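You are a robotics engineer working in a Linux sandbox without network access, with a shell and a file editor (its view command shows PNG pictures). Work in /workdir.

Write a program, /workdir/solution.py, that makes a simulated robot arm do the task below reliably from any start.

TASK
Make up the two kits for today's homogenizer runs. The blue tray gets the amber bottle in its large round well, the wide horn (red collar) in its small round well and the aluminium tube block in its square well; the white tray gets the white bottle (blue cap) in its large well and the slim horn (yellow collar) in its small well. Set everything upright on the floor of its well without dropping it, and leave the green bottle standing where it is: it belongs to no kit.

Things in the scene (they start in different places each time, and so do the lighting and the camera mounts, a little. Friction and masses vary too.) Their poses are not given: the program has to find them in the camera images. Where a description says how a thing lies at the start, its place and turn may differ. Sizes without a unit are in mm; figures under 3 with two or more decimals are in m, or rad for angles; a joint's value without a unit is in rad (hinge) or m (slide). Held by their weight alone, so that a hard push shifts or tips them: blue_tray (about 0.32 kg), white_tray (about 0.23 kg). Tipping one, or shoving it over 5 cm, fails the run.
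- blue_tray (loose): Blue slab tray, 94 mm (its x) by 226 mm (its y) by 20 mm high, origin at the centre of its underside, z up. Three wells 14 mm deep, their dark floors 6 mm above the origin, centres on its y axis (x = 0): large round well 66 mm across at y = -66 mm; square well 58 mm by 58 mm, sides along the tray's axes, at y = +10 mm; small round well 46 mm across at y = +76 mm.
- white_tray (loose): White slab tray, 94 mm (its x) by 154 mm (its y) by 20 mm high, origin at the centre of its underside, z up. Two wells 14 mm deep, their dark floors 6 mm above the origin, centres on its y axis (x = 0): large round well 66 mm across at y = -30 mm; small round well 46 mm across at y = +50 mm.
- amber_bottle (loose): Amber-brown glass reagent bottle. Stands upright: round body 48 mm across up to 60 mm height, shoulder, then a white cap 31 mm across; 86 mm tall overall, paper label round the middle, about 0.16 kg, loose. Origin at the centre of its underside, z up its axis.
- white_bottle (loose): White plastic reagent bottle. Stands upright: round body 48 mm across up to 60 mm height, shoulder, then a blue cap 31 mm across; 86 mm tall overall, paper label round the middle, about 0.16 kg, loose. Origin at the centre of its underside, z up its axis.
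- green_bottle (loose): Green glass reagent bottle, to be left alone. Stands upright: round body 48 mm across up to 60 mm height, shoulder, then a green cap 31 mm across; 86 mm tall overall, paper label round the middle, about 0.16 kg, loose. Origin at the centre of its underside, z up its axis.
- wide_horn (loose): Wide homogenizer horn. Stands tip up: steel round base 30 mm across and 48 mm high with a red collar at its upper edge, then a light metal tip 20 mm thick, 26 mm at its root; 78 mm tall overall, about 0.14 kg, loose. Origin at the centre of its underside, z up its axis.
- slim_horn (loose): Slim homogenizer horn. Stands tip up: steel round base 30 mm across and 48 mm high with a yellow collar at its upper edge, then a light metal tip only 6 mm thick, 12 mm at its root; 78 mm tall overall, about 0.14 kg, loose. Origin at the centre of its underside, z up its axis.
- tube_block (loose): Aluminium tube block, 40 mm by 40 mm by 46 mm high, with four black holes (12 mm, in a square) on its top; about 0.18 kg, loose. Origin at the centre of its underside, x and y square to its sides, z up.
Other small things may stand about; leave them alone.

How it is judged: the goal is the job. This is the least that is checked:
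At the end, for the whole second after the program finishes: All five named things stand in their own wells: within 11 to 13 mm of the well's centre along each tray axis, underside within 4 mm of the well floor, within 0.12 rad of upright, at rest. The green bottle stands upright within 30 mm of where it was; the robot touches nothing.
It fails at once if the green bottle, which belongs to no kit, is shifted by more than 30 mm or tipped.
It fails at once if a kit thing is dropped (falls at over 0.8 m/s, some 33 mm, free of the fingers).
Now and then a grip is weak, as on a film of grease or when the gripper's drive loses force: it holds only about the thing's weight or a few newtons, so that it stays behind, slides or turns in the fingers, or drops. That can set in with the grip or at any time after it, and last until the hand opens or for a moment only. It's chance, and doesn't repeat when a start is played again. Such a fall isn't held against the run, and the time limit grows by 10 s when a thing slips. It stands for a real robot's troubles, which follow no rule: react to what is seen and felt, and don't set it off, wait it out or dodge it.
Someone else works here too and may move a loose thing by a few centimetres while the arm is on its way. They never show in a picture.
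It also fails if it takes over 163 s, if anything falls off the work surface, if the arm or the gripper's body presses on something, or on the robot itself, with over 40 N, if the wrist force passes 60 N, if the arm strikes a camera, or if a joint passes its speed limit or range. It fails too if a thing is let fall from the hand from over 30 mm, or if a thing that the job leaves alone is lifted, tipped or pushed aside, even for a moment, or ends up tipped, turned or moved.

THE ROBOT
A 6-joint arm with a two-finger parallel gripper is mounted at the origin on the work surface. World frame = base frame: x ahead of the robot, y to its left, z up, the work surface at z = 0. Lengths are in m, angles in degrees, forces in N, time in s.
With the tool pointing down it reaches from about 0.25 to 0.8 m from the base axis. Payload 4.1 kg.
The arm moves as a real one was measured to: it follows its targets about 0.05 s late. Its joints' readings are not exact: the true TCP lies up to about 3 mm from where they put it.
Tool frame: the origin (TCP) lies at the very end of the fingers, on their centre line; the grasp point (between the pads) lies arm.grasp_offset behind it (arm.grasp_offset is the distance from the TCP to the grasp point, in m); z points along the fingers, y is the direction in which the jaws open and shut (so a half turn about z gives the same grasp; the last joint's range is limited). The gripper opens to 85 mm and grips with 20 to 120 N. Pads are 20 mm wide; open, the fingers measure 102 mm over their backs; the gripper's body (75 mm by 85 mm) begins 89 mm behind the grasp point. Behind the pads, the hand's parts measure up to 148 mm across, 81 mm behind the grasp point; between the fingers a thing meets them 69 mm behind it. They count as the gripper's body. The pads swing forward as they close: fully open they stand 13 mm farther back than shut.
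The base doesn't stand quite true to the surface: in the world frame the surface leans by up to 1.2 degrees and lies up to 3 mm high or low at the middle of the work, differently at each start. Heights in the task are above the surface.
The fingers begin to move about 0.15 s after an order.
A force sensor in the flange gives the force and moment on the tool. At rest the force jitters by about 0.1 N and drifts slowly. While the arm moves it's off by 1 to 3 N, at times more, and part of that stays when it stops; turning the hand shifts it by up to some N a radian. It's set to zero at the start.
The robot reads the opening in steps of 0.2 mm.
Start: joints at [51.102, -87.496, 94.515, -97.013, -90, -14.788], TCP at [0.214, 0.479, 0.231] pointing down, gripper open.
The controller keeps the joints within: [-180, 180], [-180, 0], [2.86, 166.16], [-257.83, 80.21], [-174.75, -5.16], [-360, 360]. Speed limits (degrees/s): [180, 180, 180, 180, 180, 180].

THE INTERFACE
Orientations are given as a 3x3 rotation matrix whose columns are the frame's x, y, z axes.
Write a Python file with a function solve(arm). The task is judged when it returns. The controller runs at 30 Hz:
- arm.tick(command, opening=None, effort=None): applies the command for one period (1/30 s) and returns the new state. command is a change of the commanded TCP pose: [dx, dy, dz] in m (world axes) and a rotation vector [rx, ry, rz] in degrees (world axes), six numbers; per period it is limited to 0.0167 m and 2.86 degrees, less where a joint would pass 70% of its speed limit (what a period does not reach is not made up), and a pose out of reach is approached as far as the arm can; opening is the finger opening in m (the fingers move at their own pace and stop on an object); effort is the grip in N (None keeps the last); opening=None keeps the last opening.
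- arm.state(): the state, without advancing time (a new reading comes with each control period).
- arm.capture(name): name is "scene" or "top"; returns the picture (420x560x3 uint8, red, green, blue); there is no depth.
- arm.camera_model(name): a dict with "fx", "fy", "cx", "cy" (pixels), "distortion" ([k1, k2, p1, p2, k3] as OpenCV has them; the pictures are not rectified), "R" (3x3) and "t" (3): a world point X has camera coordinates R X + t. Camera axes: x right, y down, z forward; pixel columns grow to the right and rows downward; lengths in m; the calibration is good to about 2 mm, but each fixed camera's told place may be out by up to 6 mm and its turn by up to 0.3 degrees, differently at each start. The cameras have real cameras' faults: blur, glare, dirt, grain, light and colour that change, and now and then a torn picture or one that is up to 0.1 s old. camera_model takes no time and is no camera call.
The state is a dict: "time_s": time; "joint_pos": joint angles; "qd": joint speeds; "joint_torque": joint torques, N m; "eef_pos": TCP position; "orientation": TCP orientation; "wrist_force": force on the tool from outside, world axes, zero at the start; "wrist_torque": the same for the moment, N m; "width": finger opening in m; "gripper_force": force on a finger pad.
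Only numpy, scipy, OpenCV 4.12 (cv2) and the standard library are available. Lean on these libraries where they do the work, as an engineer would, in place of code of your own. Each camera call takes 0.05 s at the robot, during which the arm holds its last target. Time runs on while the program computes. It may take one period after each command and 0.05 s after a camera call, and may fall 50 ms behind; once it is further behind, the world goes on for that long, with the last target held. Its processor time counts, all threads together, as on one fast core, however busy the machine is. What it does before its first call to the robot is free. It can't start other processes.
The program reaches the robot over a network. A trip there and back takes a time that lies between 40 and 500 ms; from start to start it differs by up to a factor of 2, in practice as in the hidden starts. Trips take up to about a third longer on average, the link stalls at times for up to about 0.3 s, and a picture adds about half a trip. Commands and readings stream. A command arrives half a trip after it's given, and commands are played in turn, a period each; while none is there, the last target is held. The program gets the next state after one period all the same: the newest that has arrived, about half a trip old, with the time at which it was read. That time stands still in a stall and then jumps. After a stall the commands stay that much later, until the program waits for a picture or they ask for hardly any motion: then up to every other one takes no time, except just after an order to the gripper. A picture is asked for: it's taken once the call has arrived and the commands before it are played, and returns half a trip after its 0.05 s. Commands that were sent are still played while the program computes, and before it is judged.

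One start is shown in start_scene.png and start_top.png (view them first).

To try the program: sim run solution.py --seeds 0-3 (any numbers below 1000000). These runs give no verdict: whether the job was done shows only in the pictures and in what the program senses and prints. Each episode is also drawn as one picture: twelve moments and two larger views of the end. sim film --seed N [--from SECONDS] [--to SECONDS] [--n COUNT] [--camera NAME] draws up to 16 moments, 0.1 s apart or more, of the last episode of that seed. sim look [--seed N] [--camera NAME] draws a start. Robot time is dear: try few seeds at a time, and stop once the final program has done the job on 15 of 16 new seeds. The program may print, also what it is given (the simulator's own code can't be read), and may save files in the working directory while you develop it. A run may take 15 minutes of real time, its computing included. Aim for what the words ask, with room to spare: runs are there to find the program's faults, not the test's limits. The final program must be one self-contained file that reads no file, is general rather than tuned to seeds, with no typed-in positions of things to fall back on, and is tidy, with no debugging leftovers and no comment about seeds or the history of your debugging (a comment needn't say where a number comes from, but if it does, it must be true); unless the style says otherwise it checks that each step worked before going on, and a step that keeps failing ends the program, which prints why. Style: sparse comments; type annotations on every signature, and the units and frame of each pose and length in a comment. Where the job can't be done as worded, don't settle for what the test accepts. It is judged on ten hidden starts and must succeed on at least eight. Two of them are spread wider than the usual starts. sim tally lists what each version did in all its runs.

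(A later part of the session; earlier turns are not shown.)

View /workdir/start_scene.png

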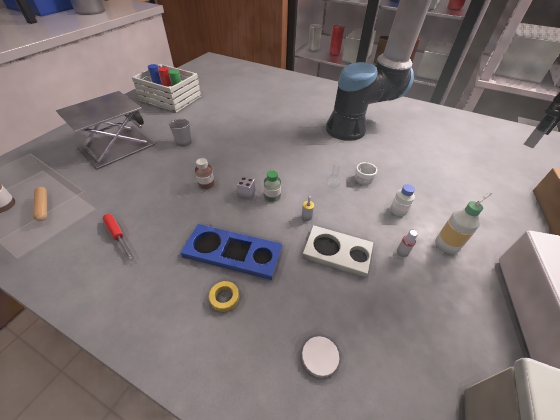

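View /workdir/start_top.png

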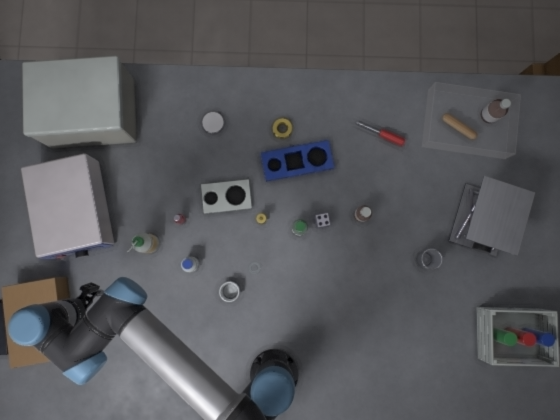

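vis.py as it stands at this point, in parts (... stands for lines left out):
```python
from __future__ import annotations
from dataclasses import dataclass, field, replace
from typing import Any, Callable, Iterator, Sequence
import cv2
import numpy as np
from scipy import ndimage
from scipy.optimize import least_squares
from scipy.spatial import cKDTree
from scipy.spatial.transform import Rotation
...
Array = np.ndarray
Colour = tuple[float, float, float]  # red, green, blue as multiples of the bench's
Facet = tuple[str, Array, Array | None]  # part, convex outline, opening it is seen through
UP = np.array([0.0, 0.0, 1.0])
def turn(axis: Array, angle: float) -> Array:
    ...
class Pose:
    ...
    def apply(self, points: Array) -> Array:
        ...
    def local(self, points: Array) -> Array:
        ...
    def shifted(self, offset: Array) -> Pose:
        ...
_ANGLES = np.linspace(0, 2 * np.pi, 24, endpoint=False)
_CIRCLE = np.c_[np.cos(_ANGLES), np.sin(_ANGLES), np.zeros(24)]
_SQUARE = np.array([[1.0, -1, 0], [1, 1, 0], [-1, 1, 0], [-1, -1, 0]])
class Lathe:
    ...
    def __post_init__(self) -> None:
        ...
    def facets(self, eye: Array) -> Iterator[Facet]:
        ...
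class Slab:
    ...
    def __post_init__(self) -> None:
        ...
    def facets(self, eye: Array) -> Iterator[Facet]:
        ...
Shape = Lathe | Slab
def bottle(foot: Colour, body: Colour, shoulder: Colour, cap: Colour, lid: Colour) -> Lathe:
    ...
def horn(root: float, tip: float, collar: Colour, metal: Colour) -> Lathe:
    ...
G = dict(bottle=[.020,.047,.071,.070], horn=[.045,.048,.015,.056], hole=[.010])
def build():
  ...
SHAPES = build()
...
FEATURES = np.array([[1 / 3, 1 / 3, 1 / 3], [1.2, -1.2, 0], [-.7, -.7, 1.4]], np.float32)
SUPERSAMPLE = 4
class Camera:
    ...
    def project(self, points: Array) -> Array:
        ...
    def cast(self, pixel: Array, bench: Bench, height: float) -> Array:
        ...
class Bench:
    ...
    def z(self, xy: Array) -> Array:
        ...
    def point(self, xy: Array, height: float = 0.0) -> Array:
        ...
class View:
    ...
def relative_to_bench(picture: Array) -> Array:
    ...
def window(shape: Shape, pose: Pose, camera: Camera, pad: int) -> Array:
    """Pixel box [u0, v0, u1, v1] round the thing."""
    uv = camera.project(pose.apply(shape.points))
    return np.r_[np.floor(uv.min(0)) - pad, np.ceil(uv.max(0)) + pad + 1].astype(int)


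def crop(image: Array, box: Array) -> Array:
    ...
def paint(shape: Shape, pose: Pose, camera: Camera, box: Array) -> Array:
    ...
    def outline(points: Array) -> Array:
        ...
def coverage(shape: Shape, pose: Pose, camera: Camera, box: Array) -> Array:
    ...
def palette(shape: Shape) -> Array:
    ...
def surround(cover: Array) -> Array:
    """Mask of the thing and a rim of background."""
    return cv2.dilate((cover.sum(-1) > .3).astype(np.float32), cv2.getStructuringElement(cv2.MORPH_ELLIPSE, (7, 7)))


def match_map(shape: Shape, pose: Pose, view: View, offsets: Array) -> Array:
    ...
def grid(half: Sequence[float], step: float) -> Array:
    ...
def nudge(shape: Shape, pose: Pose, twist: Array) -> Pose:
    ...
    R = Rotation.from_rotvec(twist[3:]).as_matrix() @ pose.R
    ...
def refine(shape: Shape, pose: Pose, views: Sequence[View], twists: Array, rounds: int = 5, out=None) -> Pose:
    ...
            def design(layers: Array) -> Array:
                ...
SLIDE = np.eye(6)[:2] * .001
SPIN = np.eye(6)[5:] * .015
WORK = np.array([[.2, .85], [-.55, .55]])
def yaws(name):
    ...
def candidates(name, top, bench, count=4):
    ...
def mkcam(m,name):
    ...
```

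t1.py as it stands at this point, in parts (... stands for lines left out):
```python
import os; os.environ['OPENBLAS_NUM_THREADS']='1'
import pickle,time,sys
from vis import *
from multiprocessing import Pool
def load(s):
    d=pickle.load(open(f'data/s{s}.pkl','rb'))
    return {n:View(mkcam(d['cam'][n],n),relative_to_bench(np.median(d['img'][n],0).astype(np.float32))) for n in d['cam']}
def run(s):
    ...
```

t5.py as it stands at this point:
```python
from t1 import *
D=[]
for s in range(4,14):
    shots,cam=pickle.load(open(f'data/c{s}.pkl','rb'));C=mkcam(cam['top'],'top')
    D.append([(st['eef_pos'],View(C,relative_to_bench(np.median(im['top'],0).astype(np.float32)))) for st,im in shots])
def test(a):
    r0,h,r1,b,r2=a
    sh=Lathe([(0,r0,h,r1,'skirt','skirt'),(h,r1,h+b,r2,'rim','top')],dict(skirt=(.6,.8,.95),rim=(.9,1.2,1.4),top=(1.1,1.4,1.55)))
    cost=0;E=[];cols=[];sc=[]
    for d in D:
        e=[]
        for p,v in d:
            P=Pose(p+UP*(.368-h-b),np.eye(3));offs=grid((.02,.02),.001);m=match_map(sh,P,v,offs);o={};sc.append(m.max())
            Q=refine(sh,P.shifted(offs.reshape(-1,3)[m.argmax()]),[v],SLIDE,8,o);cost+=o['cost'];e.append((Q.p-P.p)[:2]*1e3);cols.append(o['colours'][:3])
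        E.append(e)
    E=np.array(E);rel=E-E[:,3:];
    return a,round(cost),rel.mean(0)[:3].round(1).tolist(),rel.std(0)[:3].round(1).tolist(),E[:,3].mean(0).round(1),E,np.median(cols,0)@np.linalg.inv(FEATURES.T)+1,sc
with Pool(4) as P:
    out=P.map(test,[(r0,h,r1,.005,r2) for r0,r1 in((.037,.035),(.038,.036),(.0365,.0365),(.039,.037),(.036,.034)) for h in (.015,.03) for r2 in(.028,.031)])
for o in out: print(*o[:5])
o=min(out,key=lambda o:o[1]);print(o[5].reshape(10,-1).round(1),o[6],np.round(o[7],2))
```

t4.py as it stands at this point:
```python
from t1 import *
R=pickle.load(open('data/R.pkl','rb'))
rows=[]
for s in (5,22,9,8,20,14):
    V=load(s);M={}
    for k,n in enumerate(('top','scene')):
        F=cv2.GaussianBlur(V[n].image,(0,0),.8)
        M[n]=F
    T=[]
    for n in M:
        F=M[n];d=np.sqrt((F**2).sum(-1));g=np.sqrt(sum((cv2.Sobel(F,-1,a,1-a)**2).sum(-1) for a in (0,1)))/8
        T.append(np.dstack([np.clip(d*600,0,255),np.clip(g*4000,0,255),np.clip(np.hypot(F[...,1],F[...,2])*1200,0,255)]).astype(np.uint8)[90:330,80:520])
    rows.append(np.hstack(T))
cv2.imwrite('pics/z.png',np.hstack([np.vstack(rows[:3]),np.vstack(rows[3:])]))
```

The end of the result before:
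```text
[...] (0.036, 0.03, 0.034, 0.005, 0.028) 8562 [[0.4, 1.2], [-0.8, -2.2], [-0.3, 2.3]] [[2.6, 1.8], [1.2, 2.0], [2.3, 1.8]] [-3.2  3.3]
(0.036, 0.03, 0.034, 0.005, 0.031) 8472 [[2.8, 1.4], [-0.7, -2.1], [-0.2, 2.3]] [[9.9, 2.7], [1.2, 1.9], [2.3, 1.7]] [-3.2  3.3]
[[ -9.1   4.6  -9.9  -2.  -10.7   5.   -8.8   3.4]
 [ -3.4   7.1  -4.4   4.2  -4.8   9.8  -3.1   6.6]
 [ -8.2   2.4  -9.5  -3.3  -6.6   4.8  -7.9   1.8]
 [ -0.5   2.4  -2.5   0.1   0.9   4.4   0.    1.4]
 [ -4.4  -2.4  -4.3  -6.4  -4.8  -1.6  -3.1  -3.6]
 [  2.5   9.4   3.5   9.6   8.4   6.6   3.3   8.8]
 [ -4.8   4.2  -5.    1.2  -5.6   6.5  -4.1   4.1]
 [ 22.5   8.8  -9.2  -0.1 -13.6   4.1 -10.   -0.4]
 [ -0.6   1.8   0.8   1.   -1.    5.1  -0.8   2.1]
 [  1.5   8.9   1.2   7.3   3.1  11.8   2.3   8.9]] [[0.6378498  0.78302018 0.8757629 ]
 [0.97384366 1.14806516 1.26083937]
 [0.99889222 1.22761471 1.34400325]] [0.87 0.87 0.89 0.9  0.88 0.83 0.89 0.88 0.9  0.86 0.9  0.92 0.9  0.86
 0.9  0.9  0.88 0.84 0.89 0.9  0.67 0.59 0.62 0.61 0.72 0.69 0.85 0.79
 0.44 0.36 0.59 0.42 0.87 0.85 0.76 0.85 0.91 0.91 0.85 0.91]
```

```bash
cd /workdir; cat > solution.py <<'E'
"""Make up the two homogenizer kits.

Lengths are in m, angles in rad and poses in the world (robot base) frame unless a comment says otherwise.
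"""
from __future__ import annotations

from typing import Any, Iterator, NamedTuple, Sequence

import cv2
import numpy as np
from scipy import ndimage
from scipy.optimize import least_squares
from scipy.spatial.transform import Rotation

cv2.setNumThreads(1)

Array = np.ndarray
Colour = tuple[float, float, float]  # red, green, blue as multiples of the bench's
Facet = tuple[str, Array, Array | None]  # part, convex outline, opening it is seen through (m, own frame)
AHEAD, LEFT, UP = np.eye(3)


class Setback(Exception):
    """A step did not work; it is tried again after a new look."""


class Failure(Exception):
    """The job cannot go on."""


# ---------------------------------------------------------------- geometry

def turn(axis: Array, angle: float) -> Array:
    return Rotation.from_rotvec(axis * angle).as_matrix()


def heading(vector: Array) -> float:
    return float(np.arctan2(vector[1], vector[0]))


def grid(half: Sequence[float], step: float) -> Array:
    """Horizontal offsets, m, out to +-half in x and y."""
    xs, ys = (np.arange(-round(h / step), round(h / step) + 1) * step for h in half)
    return np.stack(np.meshgrid(xs, ys, [0.0], indexing="ij"), -1)[:, :, 0]


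class Pose(NamedTuple):
    p: Array  # origin, m
    R: Array  # columns: the frame's axes

    def apply(self, points: Array) -> Array:
        return points @ self.R.T + self.p

    def local(self, points: Array) -> Array:
        return (points - self.p) @ self.R

    def shifted(self, offset: Array) -> Pose:
        return Pose(self.p + offset, self.R)

    def times(self, other: Pose) -> Pose:
        return Pose(self.apply(other.p), self.R @ other.R)

    def inverse(self) -> Pose:
        return Pose(-self.p @ self.R, self.R.T)


class Bench(NamedTuple):
    level: float  # world z at the middle of the work, m
    slope: Array  # dz/dx, dz/dy

    def z(self, at: Array) -> Array:
        return self.level + (at[..., :2] - (.5, 0)) @ self.slope

    def point(self, at: Array, height: float = 0.0) -> Array:
        """World point `height` m above the bench at the x, y of `at`."""
        return np.concatenate([at[..., :2], (self.z(at) + height)[..., None]], -1)


# ---------------------------------------------------------------- models of the things

_ANGLES = np.linspace(0, 2 * np.pi, 24, endpoint=False)
CIRCLE = np.c_[np.cos(_ANGLES), np.sin(_ANGLES), np.zeros(24)]
SQUARE = np.array([[1.0, -1, 0], [1, 1, 0], [-1, 1, 0], [-1, -1, 0]])


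class Lathe:
    """A round thing made of bands (z0, r0, z1, r1, side part, end part); m, own frame."""

    def __init__(self, bands: list[tuple[float, float, float, float, str, str]], **colours: Colour) -> None:
        self.bands, self.colours = bands, colours
        self.rings = [(CIRCLE * r0 + UP * z0, CIRCLE * r1 + UP * z1) for z0, r0, z1, r1, _, _ in bands]
        self.points = np.vstack([ring for pair in self.rings for ring in pair])
        self.height, self.width = bands[-1][2], 2 * bands[0][1]

    def facets(self, eye: Array) -> Iterator[Facet]:
        for i in np.argsort([-abs(eye[2] - (band[0] + band[2]) / 2) for band in self.bands]):
            z0, _, z1, _, side, end = self.bands[i]
            yield side, np.vstack(self.rings[i]), None
            if not z0 <= eye[2] <= z1:
                yield end, self.rings[i][int(eye[2] > z1)], None


class Slab:
    """A box with wells of the given rims and depth in its top; m, own frame."""

    def __init__(self, size: tuple[float, float, float], rims: list[Array], depth: float, **colours: Colour) -> None:
        self.size, self.rims, self.depth, self.colours = size, rims, depth, colours
        self.height, self.width = size[2], size[0]
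        self.base = SQUARE * size / 2
        self.points = np.vstack([self.base, self.base + UP * self.height])

    def facets(self, eye: Array) -> Iterator[Facet]:
        top = UP * self.height
        yield "side", self.points, None
        if abs(eye[0]) > self.width / 2:
            yield "flank", self.points[self.points[:, 0] * eye[0] > 0], None
        if eye[2] > self.height:
            yield "top", self.base + top, None
            for rim in self.rims:
                if self.depth:
                    yield "wall", rim + top, None
                yield "floor", rim + top - UP * self.depth, rim + top if self.depth else None


Shape = Lathe | Slab


def bottle(**colours: Colour) -> Lathe:
    return Lathe([(0, .024, .020, .024, "foot", "foot"), (.020, .024, .047, .024, "label", "label"),
                  (.047, .024, .060, .024, "body", "body"), (.060, .024, .071, .014, "shoulder", "shoulder"),
                  (.070, .0152, .086, .0152, "cap", "lid")], label=(1.15, 1.15, 1.12), **colours)


def horn(root: float, tip: float, **colours: Colour) -> Lathe:
    return Lathe([(0, .015, .044, .015, "base", "base"), (.044, .015, .048, .015, "collar", "collar"),
                  (.048, root / 2, .056, tip / 2, "metal", "metal"), (.056, tip / 2, .078, tip / 2, "metal", "end")],
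                 base=(.57, .57, .58), end=(1.3, 1.28, 1.25), **colours)


# Each thing's tray, and its well's centre along that tray's y axis, m.
KIT = {"amber_bottle": ("blue_tray", -.066), "tube_block": ("blue_tray", .010), "wide_horn": ("blue_tray", .076),
       "white_bottle": ("white_tray", -.030), "slim_horn": ("white_tray", .050)}
TRAYS = ("blue_tray", "white_tray")
WELL_FLOOR, WELL_DEPTH = .006, .014  # m above the tray's underside; m

SHAPES: dict[str, Shape] = {
    "blue_tray": Slab((.094, .226, .020),
                      [CIRCLE * .033 - LEFT * .066, SQUARE * .029 + LEFT * .010, CIRCLE * .023 + LEFT * .076],
                      WELL_DEPTH, side=(.35, .43, .75), flank=(.3, .38, .6), top=(.58, .75, 1.25),
                      wall=(.22, .33, .65), floor=(.3, .3, .3)),
    "white_tray": Slab((.094, .154, .020), [CIRCLE * .033 - LEFT * .030, CIRCLE * .023 + LEFT * .050],
                       WELL_DEPTH, side=(1, 1, 1), flank=(.8, .8, .8), top=(1.55, 1.53, 1.5),
                       wall=(.9, .9, .9), floor=(.33, .32, .3)),
    "green_bottle": bottle(foot=(.35, .47, .36), body=(.73, .85, .72), shoulder=(.75, .85, .74),
                           cap=(.4, .8, .48), lid=(.62, 1.08, .7)),
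    "white_bottle": bottle(foot=(.9, .9, .87), body=(1.1, 1.1, 1.07), shoulder=(1.33, 1.32, 1.3),
                           cap=(.3, .4, .75), lid=(.52, .7, 1.25)),
    "amber_bottle": bottle(foot=(.45, .33, .28), body=(.85, .68, .6), shoulder=(.82, .68, .62),
                           cap=(1.15, 1.13, 1.1), lid=(1.6, 1.56, 1.53)),
    "slim_horn": horn(.012, .006, collar=(1.45, 1.3, .72), metal=(.92, .86, .6)),
    "wide_horn": horn(.026, .020, collar=(1.0, .45, .45), metal=(.75, .68, .7)),
    "tube_block": Slab((.040, .040, .046), [CIRCLE * .006 + corner * .010 for corner in SQUARE], 0.0,
                       side=(.68, .68, .69), flank=(.68, .68, .69), top=(1.35, 1.35, 1.35), floor=(.35, .35, .35)),
}

# The blue cap on the robot's wrist: it lies on the tool axis, its skirt WRIST_CAP_BEHIND m behind the TCP.
WRIST_CAP = Lathe([(0, .0355, .020, .0335, "skirt", "skirt"), (.020, .0335, .025, .029, "rim", "top")],
                  skirt=(.64, .78, .88), rim=(.95, 1.15, 1.26), top=(1.0, 1.23, 1.35))
WRIST_CAP_BEHIND = .333


# ---------------------------------------------------------------- drawing models and matching them to pictures

# Brightness and two colour axes; colour counts for more, as shadows have none.
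FEATURES = np.array([[1 / 3, 1 / 3, 1 / 3], [1.2, -1.2, 0], [-.7, -.7, 1.4]], np.float32)
SUPERSAMPLE = 4
SLIDE = np.eye(6)[:2] * .001  # steps for fitting: world shift, m, and world rotation vector, rad
SPIN = np.eye(6)[5:] * .015


class Camera(NamedTuple):
    K: Array
    distortion: Array
    pose: Pose
    blur: float  # px

    def project(self, points: Array) -> Array:
        q = self.pose.local(points)
        u = q[..., :2] / q[..., 2:]
        r2 = u[..., :1] ** 2 + u[..., 1:] ** 2
        u = u * (1 + r2 * (self.distortion[0] + r2 * self.distortion[1]))
        return u * np.diag(self.K)[:2] + self.K[:2, 2]

    def cast(self, pixel: Array, bench: Bench, height: float) -> Array:
        """World point seen at the pixel and lying `height` m above the bench."""
        u = cv2.undistortPoints(pixel.reshape(1, 1, 2), self.K, self.distortion)
        ray = self.pose.R @ np.r_[u.ravel(), 1]
        above = self.pose.p[2] - bench.z(self.pose.p) - height
        return self.pose.p + ray * above / (bench.slope @ ray[:2] - ray[2])


class View(NamedTuple):
    camera: Camera
    image: Array  # FEATURES of the picture relative to the bare bench, which reads 0


def relative_to_bench(picture: Array) -> Array:
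    small = cv2.resize(picture, None, fx=.25, fy=.25, interpolation=cv2.INTER_AREA) + 1
    gain = 110 / float(np.median(small))
    rough = cv2.medianBlur(np.clip(small * gain, 1, 255).astype(np.uint8), 31) / gain
    odd = (cv2.transform(small / rough - 1, FEATURES) ** 2).sum(-1, keepdims=True)
    weight = np.exp(-odd / .03) + 1e-4
    bare = cv2.GaussianBlur(small * weight, (0, 0), 5) / cv2.GaussianBlur(weight, (0, 0), 5)[..., None]
    ratio = (picture + 1) / cv2.resize(bare.astype(np.float32), picture.shape[1::-1])
    red, green, blue = cv2.split(ratio)
    ratio *= np.minimum(1, 2 / np.maximum(np.maximum(red, green), blue))[..., None]
    return cv2.transform(ratio - 1, FEATURES)


def middle(shape: Shape, pose: Pose) -> Array:
    return pose.apply(UP * shape.height / 2)


def window(shape: Shape, pose: Pose, camera: Camera) -> Array:
    """Pixel box [u0, v0, u1, v1] round the thing."""
    uv = camera.project(pose.apply(shape.points))
    return np.r_[np.floor(uv.min(0)) - 4, np.ceil(uv.max(0)) + 5].astype(int)


def crop(image: Array, box: Array) -> Array:
    return cv2.warpAffine(image, np.c_[np.eye(2), -box[:2]], tuple(box[2:] - box[:2]), flags=cv2.INTER_NEAREST)


def coverage(shape: Shape, pose: Pose, camera: Camera, box: Array) -> Array:
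    """Share of each pixel in the box that each part of the thing covers."""
    def outline(points: Array) -> Array:
        uv = (camera.project(pose.apply(points)) - box[:2] + .5) * SUPERSAMPLE - .5
        return cv2.convexHull(uv.astype(np.float32))

    size = box[2:] - box[:2]
    labels = np.zeros(size[::-1] * SUPERSAMPLE, np.uint8)
    parts = list(shape.colours)
    for part, points, opening in shape.facets(pose.local(camera.pose.p)):
        polygon = outline(points)
        if opening is not None:
            _, polygon = cv2.intersectConvexConvex(polygon, outline(opening))
        if polygon is not None:
            cv2.fillConvexPoly(labels, np.rint(polygon * 16).astype(np.int32), parts.index(part) + 1, shift=4)
    layers = [cv2.resize(cv2.compare(labels, i + 1, cv2.CMP_EQ), tuple(size), interpolation=cv2.INTER_AREA)
              for i in range(len(parts))]
    return cv2.GaussianBlur(np.dstack(layers).astype(np.float32) / 255, (0, 0), camera.blur)


def palette(shape: Shape) -> Array:
    return (np.array(list(shape.colours.values()), np.float32) - 1) @ FEATURES.T


def surround(cover: Array) -> Array:
    """Mask of the thing and a rim of background."""
    rim = cv2.getStructuringElement(cv2.MORPH_ELLIPSE, (7, 7))
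    return cv2.dilate((cover.sum(-1) > .3).astype(np.float32), rim)


def match_map(shape: Shape, pose: Pose, view: View, offsets: Array) -> Array:
    """Correlation of the picture with the thing drawn at `pose` plus each of a grid of world offsets, m."""
    box = window(shape, pose, view.camera)
    cover = coverage(shape, pose, view.camera, box)
    mask = surround(cover)
    template = (cover @ palette(shape)) * mask[..., None]
    template[..., 0] -= mask * template[..., 0].sum() / mask.sum()
    shift = view.camera.project(middle(shape, pose) + offsets) - view.camera.project(middle(shape, pose))
    low, high = np.floor(shift.min((0, 1))).astype(int), np.ceil(shift.max((0, 1))).astype(int)
    area = crop(view.image, box + np.r_[low, high])
    product = cv2.matchTemplate(area, template, cv2.TM_CCORR)
    energy = cv2.matchTemplate((area ** 2).sum(-1), mask, cv2.TM_CCORR)
    energy -= cv2.matchTemplate(area[..., 0].copy(), mask, cv2.TM_CCORR) ** 2 / mask.sum()
    own = (template ** 2).sum()
    score = product / np.sqrt(own * (np.maximum(energy, 0) + .03 * own))
    return cv2.remap(score, (shift - low).astype(np.float32), None, cv2.INTER_LINEAR, borderMode=cv2.BORDER_REPLICATE)


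def best_match(shape: Shape, poses: Sequence[Pose], views: Sequence[View], offsets: Array) -> tuple[float, Pose]:
    """Best mean correlation over the poses and world offsets, m, and where it is."""
    found = []
    for pose in poses:
        score = np.mean([match_map(shape, pose, view, offsets) for view in views], 0)
        found.append((float(score.max()), pose.shifted(offsets.reshape(-1, 3)[score.argmax()])))
    return max(found, key=lambda match: match[0])


def likeness(shape: Shape, pose: Pose, view: View) -> float:
    return best_match(shape, [pose], [view], grid((.002, .002), .002))[0]


def nudge(shape: Shape, pose: Pose, twist: Array) -> Pose:
    """The pose after a world shift, m, and a turn, rad, about the thing's middle."""
    R = Rotation.from_rotvec(twist[3:]).as_matrix() @ pose.R
    return Pose(pose.p + twist[:3] + (pose.R - R)[:, 2] * shape.height / 2, R)


def normal_equations(shape: Shape, pose: Pose, view: View, twists: Array) -> tuple[Array, Array]:
    """Robust Gauss-Newton terms for the twists, with the parts' colours and a smooth background left free."""
    box = window(shape, pose, view.camera)
    cover = coverage(shape, pose, view.camera, box)
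    rows, cols = np.nonzero(surround(cover))
    seen = crop(view.image, box)[rows, cols]
    knots = grid((.5, .5), .5).reshape(-1, 3)[:, :2] + .5
    patches = np.exp(-(((np.c_[rows, cols] / cover.shape[:2])[:, None] - knots) ** 2).sum(-1) / .1)
    patches /= patches.sum(1, keepdims=True)

    def design(layers: Array) -> Array:
        parts = layers[rows, cols]
        return np.c_[parts, patches * (1 - parts.sum(1, keepdims=True))]

    A = design(cover)
    expected = np.r_[palette(shape), np.zeros((len(knots), 3))]
    weight = np.ones(len(A))
    for _ in range(3):
        solver = np.linalg.solve((A.T * weight) @ A + .5 * np.eye(A.shape[1]), A.T * weight)
        colours = expected + solver @ (seen - A @ expected)
        error = seen - A @ colours
        size = (error ** 2).sum(1)
        noise = np.median(size) + 1e-3
        weight = 1 / (1 + size / (6 * noise))
    slopes = np.array([(design(coverage(shape, nudge(shape, pose, twist), view.camera, box)) - A) @ colours
                       for twist in twists])
    slopes -= A @ (solver @ slopes)
    weighted = (slopes * weight[:, None] / noise).reshape(len(twists), -1)
    return weighted @ slopes.reshape(len(twists), -1).T, weighted @ error.ravel()


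def refine(shape: Shape, pose: Pose, views: Sequence[View], twists: Array | None = None) -> Pose:
    if twists is None:
        twists = np.r_[SLIDE, SPIN] if isinstance(shape, Slab) else SLIDE
    for _ in range(6):
        normals, gradients = zip(*(normal_equations(shape, pose, view, twists) for view in views))
        step = np.clip(1.3 * np.linalg.solve(sum(normals) + 1e-3 * np.eye(len(twists)), sum(gradients)), -3, 3)
        pose = nudge(shape, pose, step @ twists)
        if np.abs(step).max() < .2:
            break
    return pose


def silhouettes(poses: dict[str, Pose], view: View, grow: int) -> Array:
    """Mask of the named things in the view, grown by `grow` px."""
    mask = np.zeros(view.image.shape[:2], np.uint8)
    for name, pose in poses.items():
        uv = np.rint(view.camera.project(pose.apply(SHAPES[name].points))).astype(np.int32)
        cv2.fillConvexPoly(mask, cv2.convexHull(uv), 1)
    return cv2.dilate(mask, np.ones((2 * grow + 1,) * 2)) > 0


# ---------------------------------------------------------------- the cameras

class Eyes:
    def __init__(self, arm: Any) -> None:
        self.arm = arm
        self.bench = Bench(0.0, np.zeros(2))
        self.cameras: dict[str, Camera] = {}
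        for name, blur in (("top", .8), ("scene", .55)):
            model = arm.camera_model(name)
            K = np.array([[model["fx"], 0, model["cx"]], [0, model["fy"], model["cy"]], [0, 0, 1]])
            pose = Pose(np.asarray(model["t"]), np.asarray(model["R"])).inverse()
            self.cameras[name] = Camera(K, np.asarray(model["distortion"], float), pose, blur)

    def look(self, name: str) -> View:
        """The median of three pictures, which rejects a torn or stale one."""
        a, b, c = (self.arm.capture(name) for _ in range(3))
        picture = np.maximum(np.minimum(a, b), np.minimum(np.maximum(a, b), c))
        return View(self.cameras[name], relative_to_bench(picture.astype(np.float32)))

    def sight_wrist(self, tcp: Array) -> tuple[Array, Array] | None:
        """The wrist cap's world point by the joints and its pixel in the top camera; the tool points down."""
        view, told = self.look("top"), Pose(tcp + UP * WRIST_CAP_BEHIND, np.eye(3))
        score, pose = best_match(WRIST_CAP, [told], [view], grid((.016, .016), .001))
        if score < .5:
            return None
        return middle(WRIST_CAP, told), view.camera.project(middle(WRIST_CAP, refine(WRIST_CAP, pose, [view])))

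    def calibrate(self, wrists: list[tuple[Array, Array]], pairs: list[tuple[Array, Array, float]]) -> None:
        """Adjust both cameras and the bench to wrist sightings and to (top px, scene px, height m) of things."""
        spread = np.r_[np.tile([.003] * 3 + [.0025] * 3, 2), .002, .012, .012]  # m and rad

        def unpack(x: Array) -> tuple[dict[str, Camera], Bench]:
            x, cameras = x * spread, {}
            for (name, camera), error in zip(self.cameras.items(), x[:12].reshape(2, 6)):
                R = Rotation.from_rotvec(error[3:]).as_matrix() @ camera.pose.R
                cameras[name] = camera._replace(pose=Pose(camera.pose.p + error[:3], R))
            return cameras, Bench(x[12], x[13:])

        def misfit(x: Array) -> Array:
            cameras, bench = unpack(x)
            top, scene = cameras["top"], cameras["scene"]
            errors = [(top.project(point) - pixel) / .35 for point, pixel in wrists]
            errors += [(top.cast(a, bench, height) - scene.cast(b, bench, height))[:2] / .0008 for a, b, height in pairs]
            errors = np.concatenate(errors)
            return np.r_[x, errors / (1 + errors ** 2 / 4) ** .25]

        self.cameras, self.bench = unpack(least_squares(misfit, np.zeros(len(spread))).x)


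# ---------------------------------------------------------------- what stands where

SEARCH_MIDDLE, SEARCH_HALF = np.array([.52, 0.0]), np.array([.33, .56])  # the part of the bench searched, m
CELL = .006  # m
CELLS = grid((.38, .64), CELL) + AHEAD * .53  # world x, y of the height map's cells, m


def turned(pose: Pose, degrees: Sequence[float]) -> list[Pose]:
    return [Pose(pose.p, turn(UP, np.radians(angle)) @ pose.R) for angle in degrees]


def candidates(shape: Shape, stances: Sequence[Pose], top: View, bench: Bench, tiles: tuple[int, int]) -> list[Pose]:
    """The likeliest places in the top view; a stance is a pose relative to a point on the bench."""
    half = SEARCH_HALF / tiles
    offsets, found = grid(half, .003), []
    for tile in np.ndindex(tiles):
        centre = bench.point(SEARCH_MIDDLE - SEARCH_HALF + half * (2 * np.array(tile) + 1))
        for stance in stances:
            score = match_map(shape, stance.shifted(centre), top, offsets)
            peaks = (score == cv2.dilate(score, np.ones((15, 15)))) & (score > .25)
            found += [(value, stance, centre + offset) for value, offset in zip(score[peaks], offsets[peaks])]
    kept: list[Pose] = []
    for _, stance, at in sorted(found, key=lambda peak: -peak[0])[:200]:
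        pose = stance.shifted(bench.point(at))
        if all(np.linalg.norm(middle(shape, pose) - middle(shape, other)) > .025 for other in kept):
            kept.append(pose)
    return kept[:6]


def clutter_heights(top: View, scene: View, known: dict[str, Pose], bench: Bench) -> Array:
    """Height above the bench, m, in each of CELLS, of whatever else both cameras see standing there."""
    def solid(mask: Array, view: View) -> Array:
        mask = (mask & ~silhouettes(known, view, 3)).astype(np.uint8)
        return ndimage.binary_fill_holes(cv2.morphologyEx(mask, cv2.MORPH_CLOSE, np.ones((5, 5))))

    def lookup(mask: Array, view: View, points: Array) -> Array:
        uv = view.camera.project(points).astype(np.float32)
        return cv2.remap(mask.astype(np.uint8), uv, None, cv2.INTER_NEAREST) > 0

    above, aside = (cv2.GaussianBlur(view.image, (0, 0), .9) for view in (top, scene))
    light = above[..., 0]
    ridge = cv2.morphologyEx(light, cv2.MORPH_TOPHAT, np.ones((7, 7)))
    # From above only light or coloured things count: dark grey is mostly shadow.
    from_top = solid((light > .2) | (ridge > .14) | (np.hypot(above[..., 1], above[..., 2]) > .2), top)
    from_side = solid(np.linalg.norm(aside, axis=-1) > .15, scene)
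    levels = np.arange(.005, .24, .01)
    filled = np.array([lookup(from_top, top, points) & lookup(from_side, scene, points)
                       for points in (bench.point(CELLS, level) for level in levels)])
    standing = filled & (np.cumsum(filled, 0) >= .6 * np.arange(1, len(levels) + 1)[:, None, None])
    return cv2.medianBlur((standing * (levels[:, None, None] + .005)).max(0).astype(np.float32), 3)


class World:
    def __init__(self, eyes: Eyes) -> None:
        self.eyes = eyes
        self.poses: dict[str, Pose] = {}
        self.clutter = np.zeros(CELLS.shape[:2])

    def well(self, name: str) -> Pose:
        """The centre of the floor of the thing's well, with its tray's axes."""
        tray, y = KIT[name]
        return Pose(self.eyes.bench.point(self.poses[tray].apply(LEFT * y), WELL_FLOOR), self.poses[tray].R)

    def heights(self, without: str = "") -> Array:
        """World z, m, of the highest thing in each of CELLS."""
        heights = (self.clutter + self.eyes.bench.z(CELLS)).astype(np.float32)
        for name, pose in self.poses.items():
            if name != without:
                points = pose.apply(SHAPES[name].points)
                cells = np.rint((points - CELLS[0, 0])[:, 1::-1] / CELL).astype(np.int32)
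                layer = cv2.fillConvexPoly(np.full_like(heights, -1), cv2.convexHull(cells), points[:, 2].max())
                heights = np.maximum(heights, layer)
        return heights

    def search(self, name: str, top: View, scene: View, slack: float) -> tuple[float, Pose, Pose]:
        """Score and pose by each camera of the upright thing; the cameras may disagree by `slack` m."""
        shape, flat = SHAPES[name], name in TRAYS
        angles = range(0, 360, 10) if flat else range(0, 90, 15) if isinstance(shape, Slab) else [0]
        stances = turned(Pose(np.zeros(3), np.eye(3)), angles)
        others = [middle(SHAPES[other], pose) for other, pose in self.poses.items() if other not in (name, *TRAYS)]
        found = []
        for pose in candidates(shape, stances, top, self.eyes.bench, (1, 1) if flat else (2, 4)):
            if all(np.linalg.norm(middle(shape, pose) - other) > .03 for other in others):
                score, aside = best_match(shape, [pose], [scene], grid((slack, slack), .002))
                found.append(((score + likeness(shape, pose, top)) / 2, pose, aside))
        if not found:
            raise Setback(f"{name} is not to be seen")
        return max(found, key=lambda match: match[0])

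    def first_survey(self, wrists: list[tuple[Array, Array]]) -> None:
        """Find everything, and calibrate on what both cameras see well."""
        top, scene = self.eyes.look("top"), self.eyes.look("scene")
        sightings, pairs = {}, []
        for name, shape in SHAPES.items():
            score, above, aside = self.search(name, top, scene, .028)
            if score < .35:
                raise Setback(f"{name} is not to be seen")
            self.poses[name] = above = refine(shape, above, [top])
            aside = refine(shape, aside, [scene])
            sightings[name] = top.camera.project(middle(shape, above))
            if likeness(shape, aside, scene) > .55:
                pairs.append((sightings[name], scene.camera.project(middle(shape, aside)), shape.height / 2))
        self.eyes.calibrate(wrists, pairs)
        for name, pixel in sightings.items():
            at = self.eyes.cameras["top"].cast(pixel, self.eyes.bench, SHAPES[name].height / 2)
            self.poses[name] = Pose(self.eyes.bench.point(at), self.poses[name].R)
        self.survey(top._replace(camera=self.eyes.cameras["top"]), scene._replace(camera=self.eyes.cameras["scene"]))

    def survey(self, top: View, scene: View) -> None:
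        for name, shape in SHAPES.items():
            pose = self.poses[name]
            starts = turned(pose, (-15, 0, 15)) if isinstance(shape, Slab) else [pose]
            score, pose = best_match(shape, starts, [top, scene], grid((.05, .05), .002))
            views = [view for view in (top, scene) if view is top or likeness(shape, pose, view) > .5]
            pose = refine(shape, pose, views)
            print("  ", name, round(score, 2), pose.p.round(4), ((pose.p - self.poses[name].p) * 1e3).round(1))
            self.poses[name] = pose
        self.clutter = clutter_heights(top, scene, self.poses, self.eyes.bench)


# ---------------------------------------------------------------- the arm

PERIOD = 1 / 30
FULL_OPEN = .085  # m
GRIP_FORCE = 30.0  # N


class Station(NamedTuple):
    """A pose of the hand: TCP, m; turn about the vertical and lean about the jaw axis, rad."""
    p: Array
    yaw: float
    lean: float = 0.0

    def pose(self) -> Pose:
        return Pose(self.p, turn(UP, self.yaw) @ turn(LEFT, self.lean) @ turn(AHEAD, np.pi))

    def at(self, z: float) -> Station:
        return self._replace(p=np.r_[self.p[:2], z])


class Hand:
    def __init__(self, arm: Any) -> None:
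        self.arm = arm
        self.state = arm.state()
        self.target = Pose(np.array(self.state["eef_pos"]), np.array(self.state["orientation"]))
        self.station = Station(self.target.p, heading(self.target.R[:, 0]))

    def step(self, station: Station, opening: float | None = None) -> None:
        pose = station.pose()
        spin = Rotation.from_matrix(pose.R @ self.target.R.T).as_rotvec(degrees=True)
        self.state = self.arm.tick(np.r_[pose.p - self.target.p, spin], opening=opening, effort=GRIP_FORCE)
        self.target, self.station = pose, station

    def move(self, goal: Station, speed: float = .36, opening: float | None = None) -> None:
        """Straight to the goal, at up to `speed` m/s."""
        start, end = np.hstack(self.station), np.hstack(goal)
        length, angle = np.linalg.norm((end - start)[:3]), np.linalg.norm((end - start)[3:])
        duration = max(1.5 * np.hypot(length / speed, angle / 1.35), np.sqrt(6 * length / 1.5), PERIOD)
        for u in np.linspace(0, 1, int(np.ceil(duration / PERIOD)) + 1)[1:]:
            x = start + (end - start) * u * u * (3 - 2 * u)
            self.step(Station(x[:3], x[3], x[4]), opening)

    def settle(self) -> None:
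        """Wait for the arm to arrive, making up any motion that the controller has clipped."""
        for _ in range(3):
            resting_since = self.state["time_s"]
            while self.state["time_s"] - resting_since < .7:
                self.step(self.station)
                actual = Pose(np.array(self.state["eef_pos"]), np.array(self.state["orientation"]))
                if np.abs(self.state["qd"]).max() > 1.5:
                    resting_since = self.state["time_s"]
                elif np.abs(actual.p - self.target.p).max() < .0004 and np.abs(actual.R - self.target.R).max() < .004:
                    return
            goal, jaws = self.station, actual.R[:, 1]
            slip = (heading(np.cross(UP, jaws)) - goal.yaw + np.pi) % (2 * np.pi) - np.pi
            self.target, self.station = actual, Station(actual.p, goal.yaw + slip, goal.lean)
            self.move(goal, .1)
        raise Setback("the arm does not reach its target")

    def force(self) -> Array:
        return np.array(self.state["wrist_force"])

    def feel_down(self, z: float, speed: float, limit: float, rest: Array) -> bool:
        """Go down to world z, m, at `speed` m/s; True if the force first leaves `rest` by `limit` N."""
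        waited = 0
        while waited < 2:
            waited += self.state["eef_pos"][2] < z + .0005 or self.station.p[2] <= z and waited
            self.step(self.station.at(max(z, self.station.p[2] - speed * PERIOD)))
            if np.linalg.norm(self.force() - rest) > limit:
                self.move(self.station.at(max(self.state["eef_pos"][2], self.station.p[2])), .3)
                return True
        return False

    def jaws(self, opening: float) -> float:
        """Order an opening, m, and return the one at which the fingers come to rest."""
        self.step(self.station, opening)
        ordered = still_since = self.state["time_s"]
        width = self.state["width"]
        while self.state["time_s"] - ordered < 3:
            self.step(self.station)
            if abs(self.state["width"] - width) > .0003:
                width, still_since = self.state["width"], self.state["time_s"]
            elif self.state["time_s"] - still_since > .2 and self.state["time_s"] - ordered > .7:
                break
        return self.state["width"]


# ---------------------------------------------------------------- the job

PARK = Station(np.array([.27, 0.0, .25]), 0.0)  # both cameras see the whole work from here
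SIGHTINGS = ((.50, .15), (.50, -.20), (.36, 0.0))  # TCP x, y, m, at which the wrist is shown to the top camera
GRASP_HEIGHT = .040  # grasp point above the thing's underside, m
FINGER_GAP = .014  # between each open pad and the thing, m


def hand_boxes(opening: float) -> Array:
    """The hand as boxes (half x, y from, y to, behind the TCP from, to); m, tool frame, mirrored in y."""
    inner = opening / 2
    return np.array([(.011, inner, inner + .009, 0, .045), (.014, inner, inner + .017, .045, .072),
                     (.020, 0, max(inner + .032, .063), .072, .140), (.038, 0, .043, .105, .220),
                     (.045, 0, .045, .220, .400)])


def clearance(station: Station, opening: float, obstacles: Array) -> float:
    """Least distance, m, from the hand to the obstacle points."""
    q = station.pose().local(obstacles)[:, None]
    x, y, behind = np.abs(q[..., 0]), np.abs(q[..., 1]), -q[..., 2]
    half, y0, y1, b0, b1 = hand_boxes(opening).T
    gaps = np.stack([x - half, np.maximum(y0 - y, y - y1), np.maximum(b0 - behind, behind - b1)])
    return float((np.linalg.norm(np.maximum(gaps, 0), axis=0) + np.minimum(gaps.max(0), 0)).min(initial=1.0))


class Job:
    def __init__(self, arm: Any) -> None:
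        self.hand, self.eyes = Hand(arm), Eyes(arm)
        self.world = World(self.eyes)
        self.grasp_offset = arm.grasp_offset

    def obstacles(self, near: Array, without: str) -> Array:
        """World points, m, filling whatever stands within the hand's reach of `near`, above tray height."""
        heights = self.world.heights(without)
        close = np.linalg.norm((CELLS - near)[..., :2], axis=-1) < .16
        tops = np.c_[CELLS[close][:, :2], heights[close]]
        points = np.vstack([tops - UP * drop for drop in np.arange(0, .24, .025)])
        return points[points[:, 2] > self.eyes.bench.z(points) + .028]

    def choose(self, name: str, point: Array, yaws: Sequence[float], leans: Sequence[float], opening: float) -> Station:
        """The roomiest station with the grasp point at `point`, favouring one that shows the thing to the side."""
        obstacles = self.obstacles(point, name)
        sight = heading(self.eyes.cameras["scene"].pose.p - point)
        options = []
        for lean in leans:
            for yaw in yaws:
                station = Station(point, yaw, lean)
                station = station._replace(p=station.pose().apply(UP * self.grasp_offset))
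                room = clearance(station, opening, obstacles)
                merit = min(room, .025) + .006 * abs(np.cos(yaw - sight)) - .03 * abs(lean) - .001 * abs(yaw)
                options.append((merit, room, station))
        _, room, station = max(options, key=lambda option: option[0])
        print("   room", name, round(room, 3), np.degrees(station[1:]).round())
        return station

    def travel(self, goal: Station, load: str = "", opening: float | None = None) -> None:
        """Up, across and down to the goal, clear of everything on the way."""
        start, heights = self.hand.station, self.world.heights(load)
        way, offsets = (goal.p - start.p)[:2], (CELLS - start.p)[..., :2]
        along = np.clip(offsets @ way / max(way @ way, 1e-9), 0, 1)
        aside = np.linalg.norm(offsets - along[..., None] * way, axis=-1)
        z = max(heights[aside < .06].max() + (.05 if load else .025), heights[aside < .11].max() - .04)
        self.hand.move(start.at(max(z, start.p[2])), opening=opening)
        self.hand.move(goal.at(max(z, goal.p[2])))
        self.hand.move(goal)
        self.hand.settle()

    def start(self) -> None:
        self.hand.move(self.hand.station.at(PARK.p[2] + .03))
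        self.hand.move(PARK)
        wrists = []
        for x, y in SIGHTINGS:
            self.hand.move(Station(np.array([x, y, .14]), 0.0))
            self.hand.settle()
            wrists.append(self.eyes.sight_wrist(self.hand.station.p))
        self.hand.move(PARK)
        self.hand.settle()
        self.world.first_survey([wrist for wrist in wrists if wrist])

    def survey(self) -> None:
        self.travel(PARK)
        self.world.survey(self.eyes.look("top"), self.eyes.look("scene"))

    def transfer(self, name: str) -> None:
        hand, shape, pose = self.hand, SHAPES[name], self.world.poses[name]
        opening = min(shape.width + 2 * FINGER_GAP, FULL_OPEN)
        square = isinstance(shape, Slab)
        def yaws(pose: Pose) -> Array:
            if square:
                return (heading(pose.R[:, 0]) + np.pi / 2 * np.arange(4) + np.pi) % (2 * np.pi) - np.pi
            return np.radians(np.arange(-90, 90, 10))
        grasp = self.choose(name, pose.p + UP * GRASP_HEIGHT, yaws(pose), (0, -.25, .25), opening)
        self.travel(grasp.at(pose.p[2] + shape.height + .025), opening=opening)
        view = self.eyes.look("scene")
        score, seen = best_match(shape, [pose], [view], grid((.05, .05), .002))
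        seen = refine(shape, seen, [view])
        print(name, "hover", round(score, 2), ((seen.p - pose.p) * 1e3).round(1), hand.state["time_s"])
        if np.linalg.norm(seen.p - pose.p) > .006 and score > .5:
            raise Setback(f"{name} has been moved")
        if hand.feel_down(grasp.p[2], .06, 8, hand.force()):
            hand.move(grasp.at(pose.p[2] + shape.height + .025))
            raise Setback("the fingers met something")
        width = hand.jaws(0.0)
        print("   width", width, hand.state["gripper_force"])
        self.eyes.look("scene")
        well = self.world.well(name)
        release = self.choose(name, well.p + UP * GRASP_HEIGHT, yaws(well), [grasp.lean], opening)
        self.travel(release.at(release.p[2] + .045), name)
        view = self.eyes.look("scene")
        print("   over well", hand.state["width"], hand.state["time_s"])
        rest = hand.force()
        hit = hand.feel_down(release.p[2] + .005, .025, 5, rest) or hand.feel_down(release.p[2] - .008, .008, 4, rest)
        hand.settle()
        print("   touch", hit, round((hand.station.p[2] - release.p[2]) * 1e3, 1), (hand.force() - rest).round(1))
        hand.jaws(opening)
        hand.move(release.at(well.p[2] + shape.height + .02), .2)
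        self.world.poses[name] = Pose(well.p, release.pose().R @ grasp.pose().R.T @ pose.R)

    def run(self) -> None:
        self.start()
        for name in KIT:
            for _ in range(3):
                try:
                    self.transfer(name)
                    self.survey()
                    break
                except Setback as setback:
                    print(setback)
                    self.survey()


def solve(arm: Any) -> None:
    Job(arm).run()
E
cat > mkrec.sh <<'E'
#!/bin/bash
# builds rec.py: solution.py plus a recorder of pictures and states
cat solution.py > rec.py; cat >> rec.py <<'P'

_solve=solve
class _Rec:
    def __init__(s,arm): s.arm=arm;s.grasp_offset=arm.grasp_offset;s.log=[];s.shots=[]
    def state(s): return s.arm.state()
    def camera_model(s,n): return s.arm.camera_model(n)
    def tick(s,c,opening=None,effort=None):
        st=s.arm.tick(c,opening=opening,effort=effort);s.log.append((np.array(c),opening,st));return st
    def capture(s,n):
        im=s.arm.capture(n);s.shots.append((n,s.arm.state(),im));return im
def solve(arm):
    import pickle,traceback
    r=_Rec(arm);J=[]
    init=Job.__init__
    def spy(self,a): init(self,a);J.append(self)
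    Job.__init__=spy
    try: _solve(r)
    except Exception: print(traceback.format_exc())
    finally:
        cam={n:arm.camera_model(n) for n in('scene','top')};key='%.5f'%cam['top']['t'][0];print('KEY',key)
        j=J[0]
        pickle.dump(dict(log=r.log,shots=r.shots,cam=cam,cal={n:tuple(c.pose) for n,c in j.eyes.cameras.items()},bench=tuple(j.eyes.bench),poses={n:tuple(p) for n,p in j.world.poses.items()}),open('/workdir/data/r_%s.pkl'%key,'wb'))
P
sim run rec.py --seeds $1 > run_$1.log; python3 - $1 <<'P'
import re,os,sys
for blk in re.split(r'(?m)^(?=seed \d+: )',open(f'run_{sys.argv[1]}.log').read()):
    m=re.match(r'seed (\d+)',blk);k=re.search(r'KEY (\S+)',blk)
    if m and k: os.rename(f'data/r_{k[1]}.pkl',f'data/run{m[1]}.pkl')
P
cat run_$1.log
E
chmod +x mkrec.sh; cat > t6.py <<'E'
import os; os.environ['OPENBLAS_NUM_THREADS']='1'
import pickle,time,io,contextlib
from solution import *
from multiprocessing import Pool
class Fake:
    def __init__(s,cam): s.cam=cam;s.i=0
    def camera_model(s,n): return s.cam[n]
    def capture(s,n): s.i+=1;return s.img[n][s.i%3]
def run(s):
    shots,cam=pickle.load(open(f'data/c{s}.pkl','rb'));f=Fake(cam);e=Eyes(f);w=World(e);W=[]
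    for st,f.img in shots[1:]: W.append(e.sight_wrist(st['eef_pos']))
    f.img=shots[0][1];t=time.process_time()
    with contextlib.redirect_stdout(io.StringIO()) as o: w.first_survey([x for x in W if x])
    print(s,[x is not None for x in W],round(time.process_time()-t,1),round(e.bench.level*1e3,1),np.degrees(e.bench.slope).round(2),' '.join(l.split()[1]+l[l.rindex('['):] for l in o.getvalue().splitlines()))
    im=cv2.applyColorMap(np.clip(w.clutter*1100,0,255).astype(np.uint8),cv2.COLORMAP_TURBO)
    im[(w.heights()-e.bench.z(CELLS)-w.clutter)>.01]=(200,200,200)
    return cv2.resize(im[::-1,::-1],None,fx=2.8,fy=2.8,interpolation=cv2.INTER_NEAREST)
T=Pool(4).map(run,range(4,14));T+=T[:2]
cv2.imwrite('pics/z.png',np.vstack([np.hstack(T[i:i+3]) for i in range(0,12,3)]))
E
python3 t6.py
```

View /workdir/pics/z.png

```text
7 [True, True, True] 3.5 0.5 [0.27 0.88] 0.96[-0.3 -0.1  0. ] 0.94[ 0.4 -0.2  0. ] 0.87[-0.4 -0.   0. ] 0.83[ 0.  -0.2  0. ] 0.86[-0.3  0.2  0. ] 0.93[-0.1 -0.1  0. ] 0.82[-0.3 -0.1  0. ] 0.72[ 0.1 -0.   0. ]
9 [True, True, True] 3.7 -0.2 [-0.86 -0.03] 0.96[-0.4  0.6  0. ] 0.83[-0.6 -0.6  0. ] 0.63[0.  0.1 0. ] 0.82[0.1 0.4 0. ] 0.84[-0.  -0.3  0. ] 0.81[-0.4  0.5  0. ] 0.79[0.3 0.3 0. ] 0.59[ 0.8 -0.4  0. ]
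5 [True, True, True] 3.7 0.0 [-0.37  1.01] 0.95[-0.7  0.5  0. ] 0.9[-0.1  0.2  0. ] 0.79[ 0.1 -0.1  0. ] 0.83[-0.   0.2  0. ] 0.82[0.4 0.3 0. ] 0.8[-0.2 -0.1  0. ] 0.76[ 0.3 -0.3  0. ] 0.69[-0.  -0.1  0. ]
11 [True, True, False] 3.6 -0.1 [ 0.26 -0.38] 0.94[-0.1 -0.2  0. ] 0.9[-0.   1.4  0. ] 0.87[-0.1  0.1  0. ] 0.82[0.1 0.  0. ] 0.73[0.2 0.1 0. ] 0.87[-0.1 -0.8  0. ] 0.38[-8.  1.  0.] 0.8[ 0.1 -0.1  0. ]
6 [True, True, True] 3.5 0.6 [-0.6   0.17] 0.94[ 0.1 -0.1  0. ] 0.95[-0.2  0.9  0. ] 0.6[-0.3 -0.1  0. ] 0.86[-0.3  0.2  0. ] 0.84[-0.  -0.1  0. ] 0.91[-0.3  0.1  0. ] 0.81[ 0.4 -0.7  0. ] 0.69[-0.1  0.   0. ]
10 [True, True, True] 3.5 0.4 [-0.71  0.47] 0.94[ 0.  -0.4  0. ] 0.93[0.1 0.5 0. ] 0.9[ 0.3 -0.5  0. ] 0.79[-0.5  0.7  0. ] 0.89[0. 0. 0.] 0.91[ 0.  -0.1  0. ] 0.81[ 0.1 -0.   0. ] 0.66[ 0.3 -0.   0. ]
12 [True, True, True] 3.7 -0.4 [ 0.74 -0.67] 0.95[0.  0.4 0. ] 0.95[-0.3 -0.8  0. ] 0.84[0.3 0.2 0. ] 0.76[ 0.5 -0.6  0. ] 0.81[-0.5  0.8  0. ] 0.9[0.  0.1 0. ] 0.63[-0.   0.1  0. ] 0.72[0.1 0.  0. ]
4 [True, True, True] 3.4 1.7 [-0.76  0.03] 0.94[-0.2  0.1  0. ] 0.93[-0.4  0.8 -0. ] 0.78[-2.3 -0.2  0. ] 0.77[0.4 0.3 0. ] 0.79[ 0.1 -0.1  0. ] 0.88[-0.3  0.4  0. ] 0.85[ 0.3 -0.2  0. ] 0.71[ 0.3 -0.1 -0. ]
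8 [True, True, True] 3.7 -0.5 [-0.48 -0.19] 0.96[-0.1 -1.2  0. ] 0.91[0.  0.1 0. ] 0.68[-0.5  0.2  0. ] 0.65[-0.8 -0.7  0. ] 0.83[0.2 0.3 0. ] 0.92[-0.3  0.4  0. ] 0.81[0.1 0.3 0. ] 0.67[-0.  -0.1  0. ]
13 [True, True, True] 3.6 0.4 [-0.41  0.1 ] 0.97[0.2 0.5 0. ] 0.95[0.6 0.1 0. ] 0.86[-0.3  0.3  0. ] 0.7[ 0.4 -0.2  0. ] 0.86[-0.4 -0.1  0. ] 0.91[ 0.2 -0.2  0. ] 0.79[-0.3  0.2  0. ] 0.74[-0.2  0.1  0. ]
```

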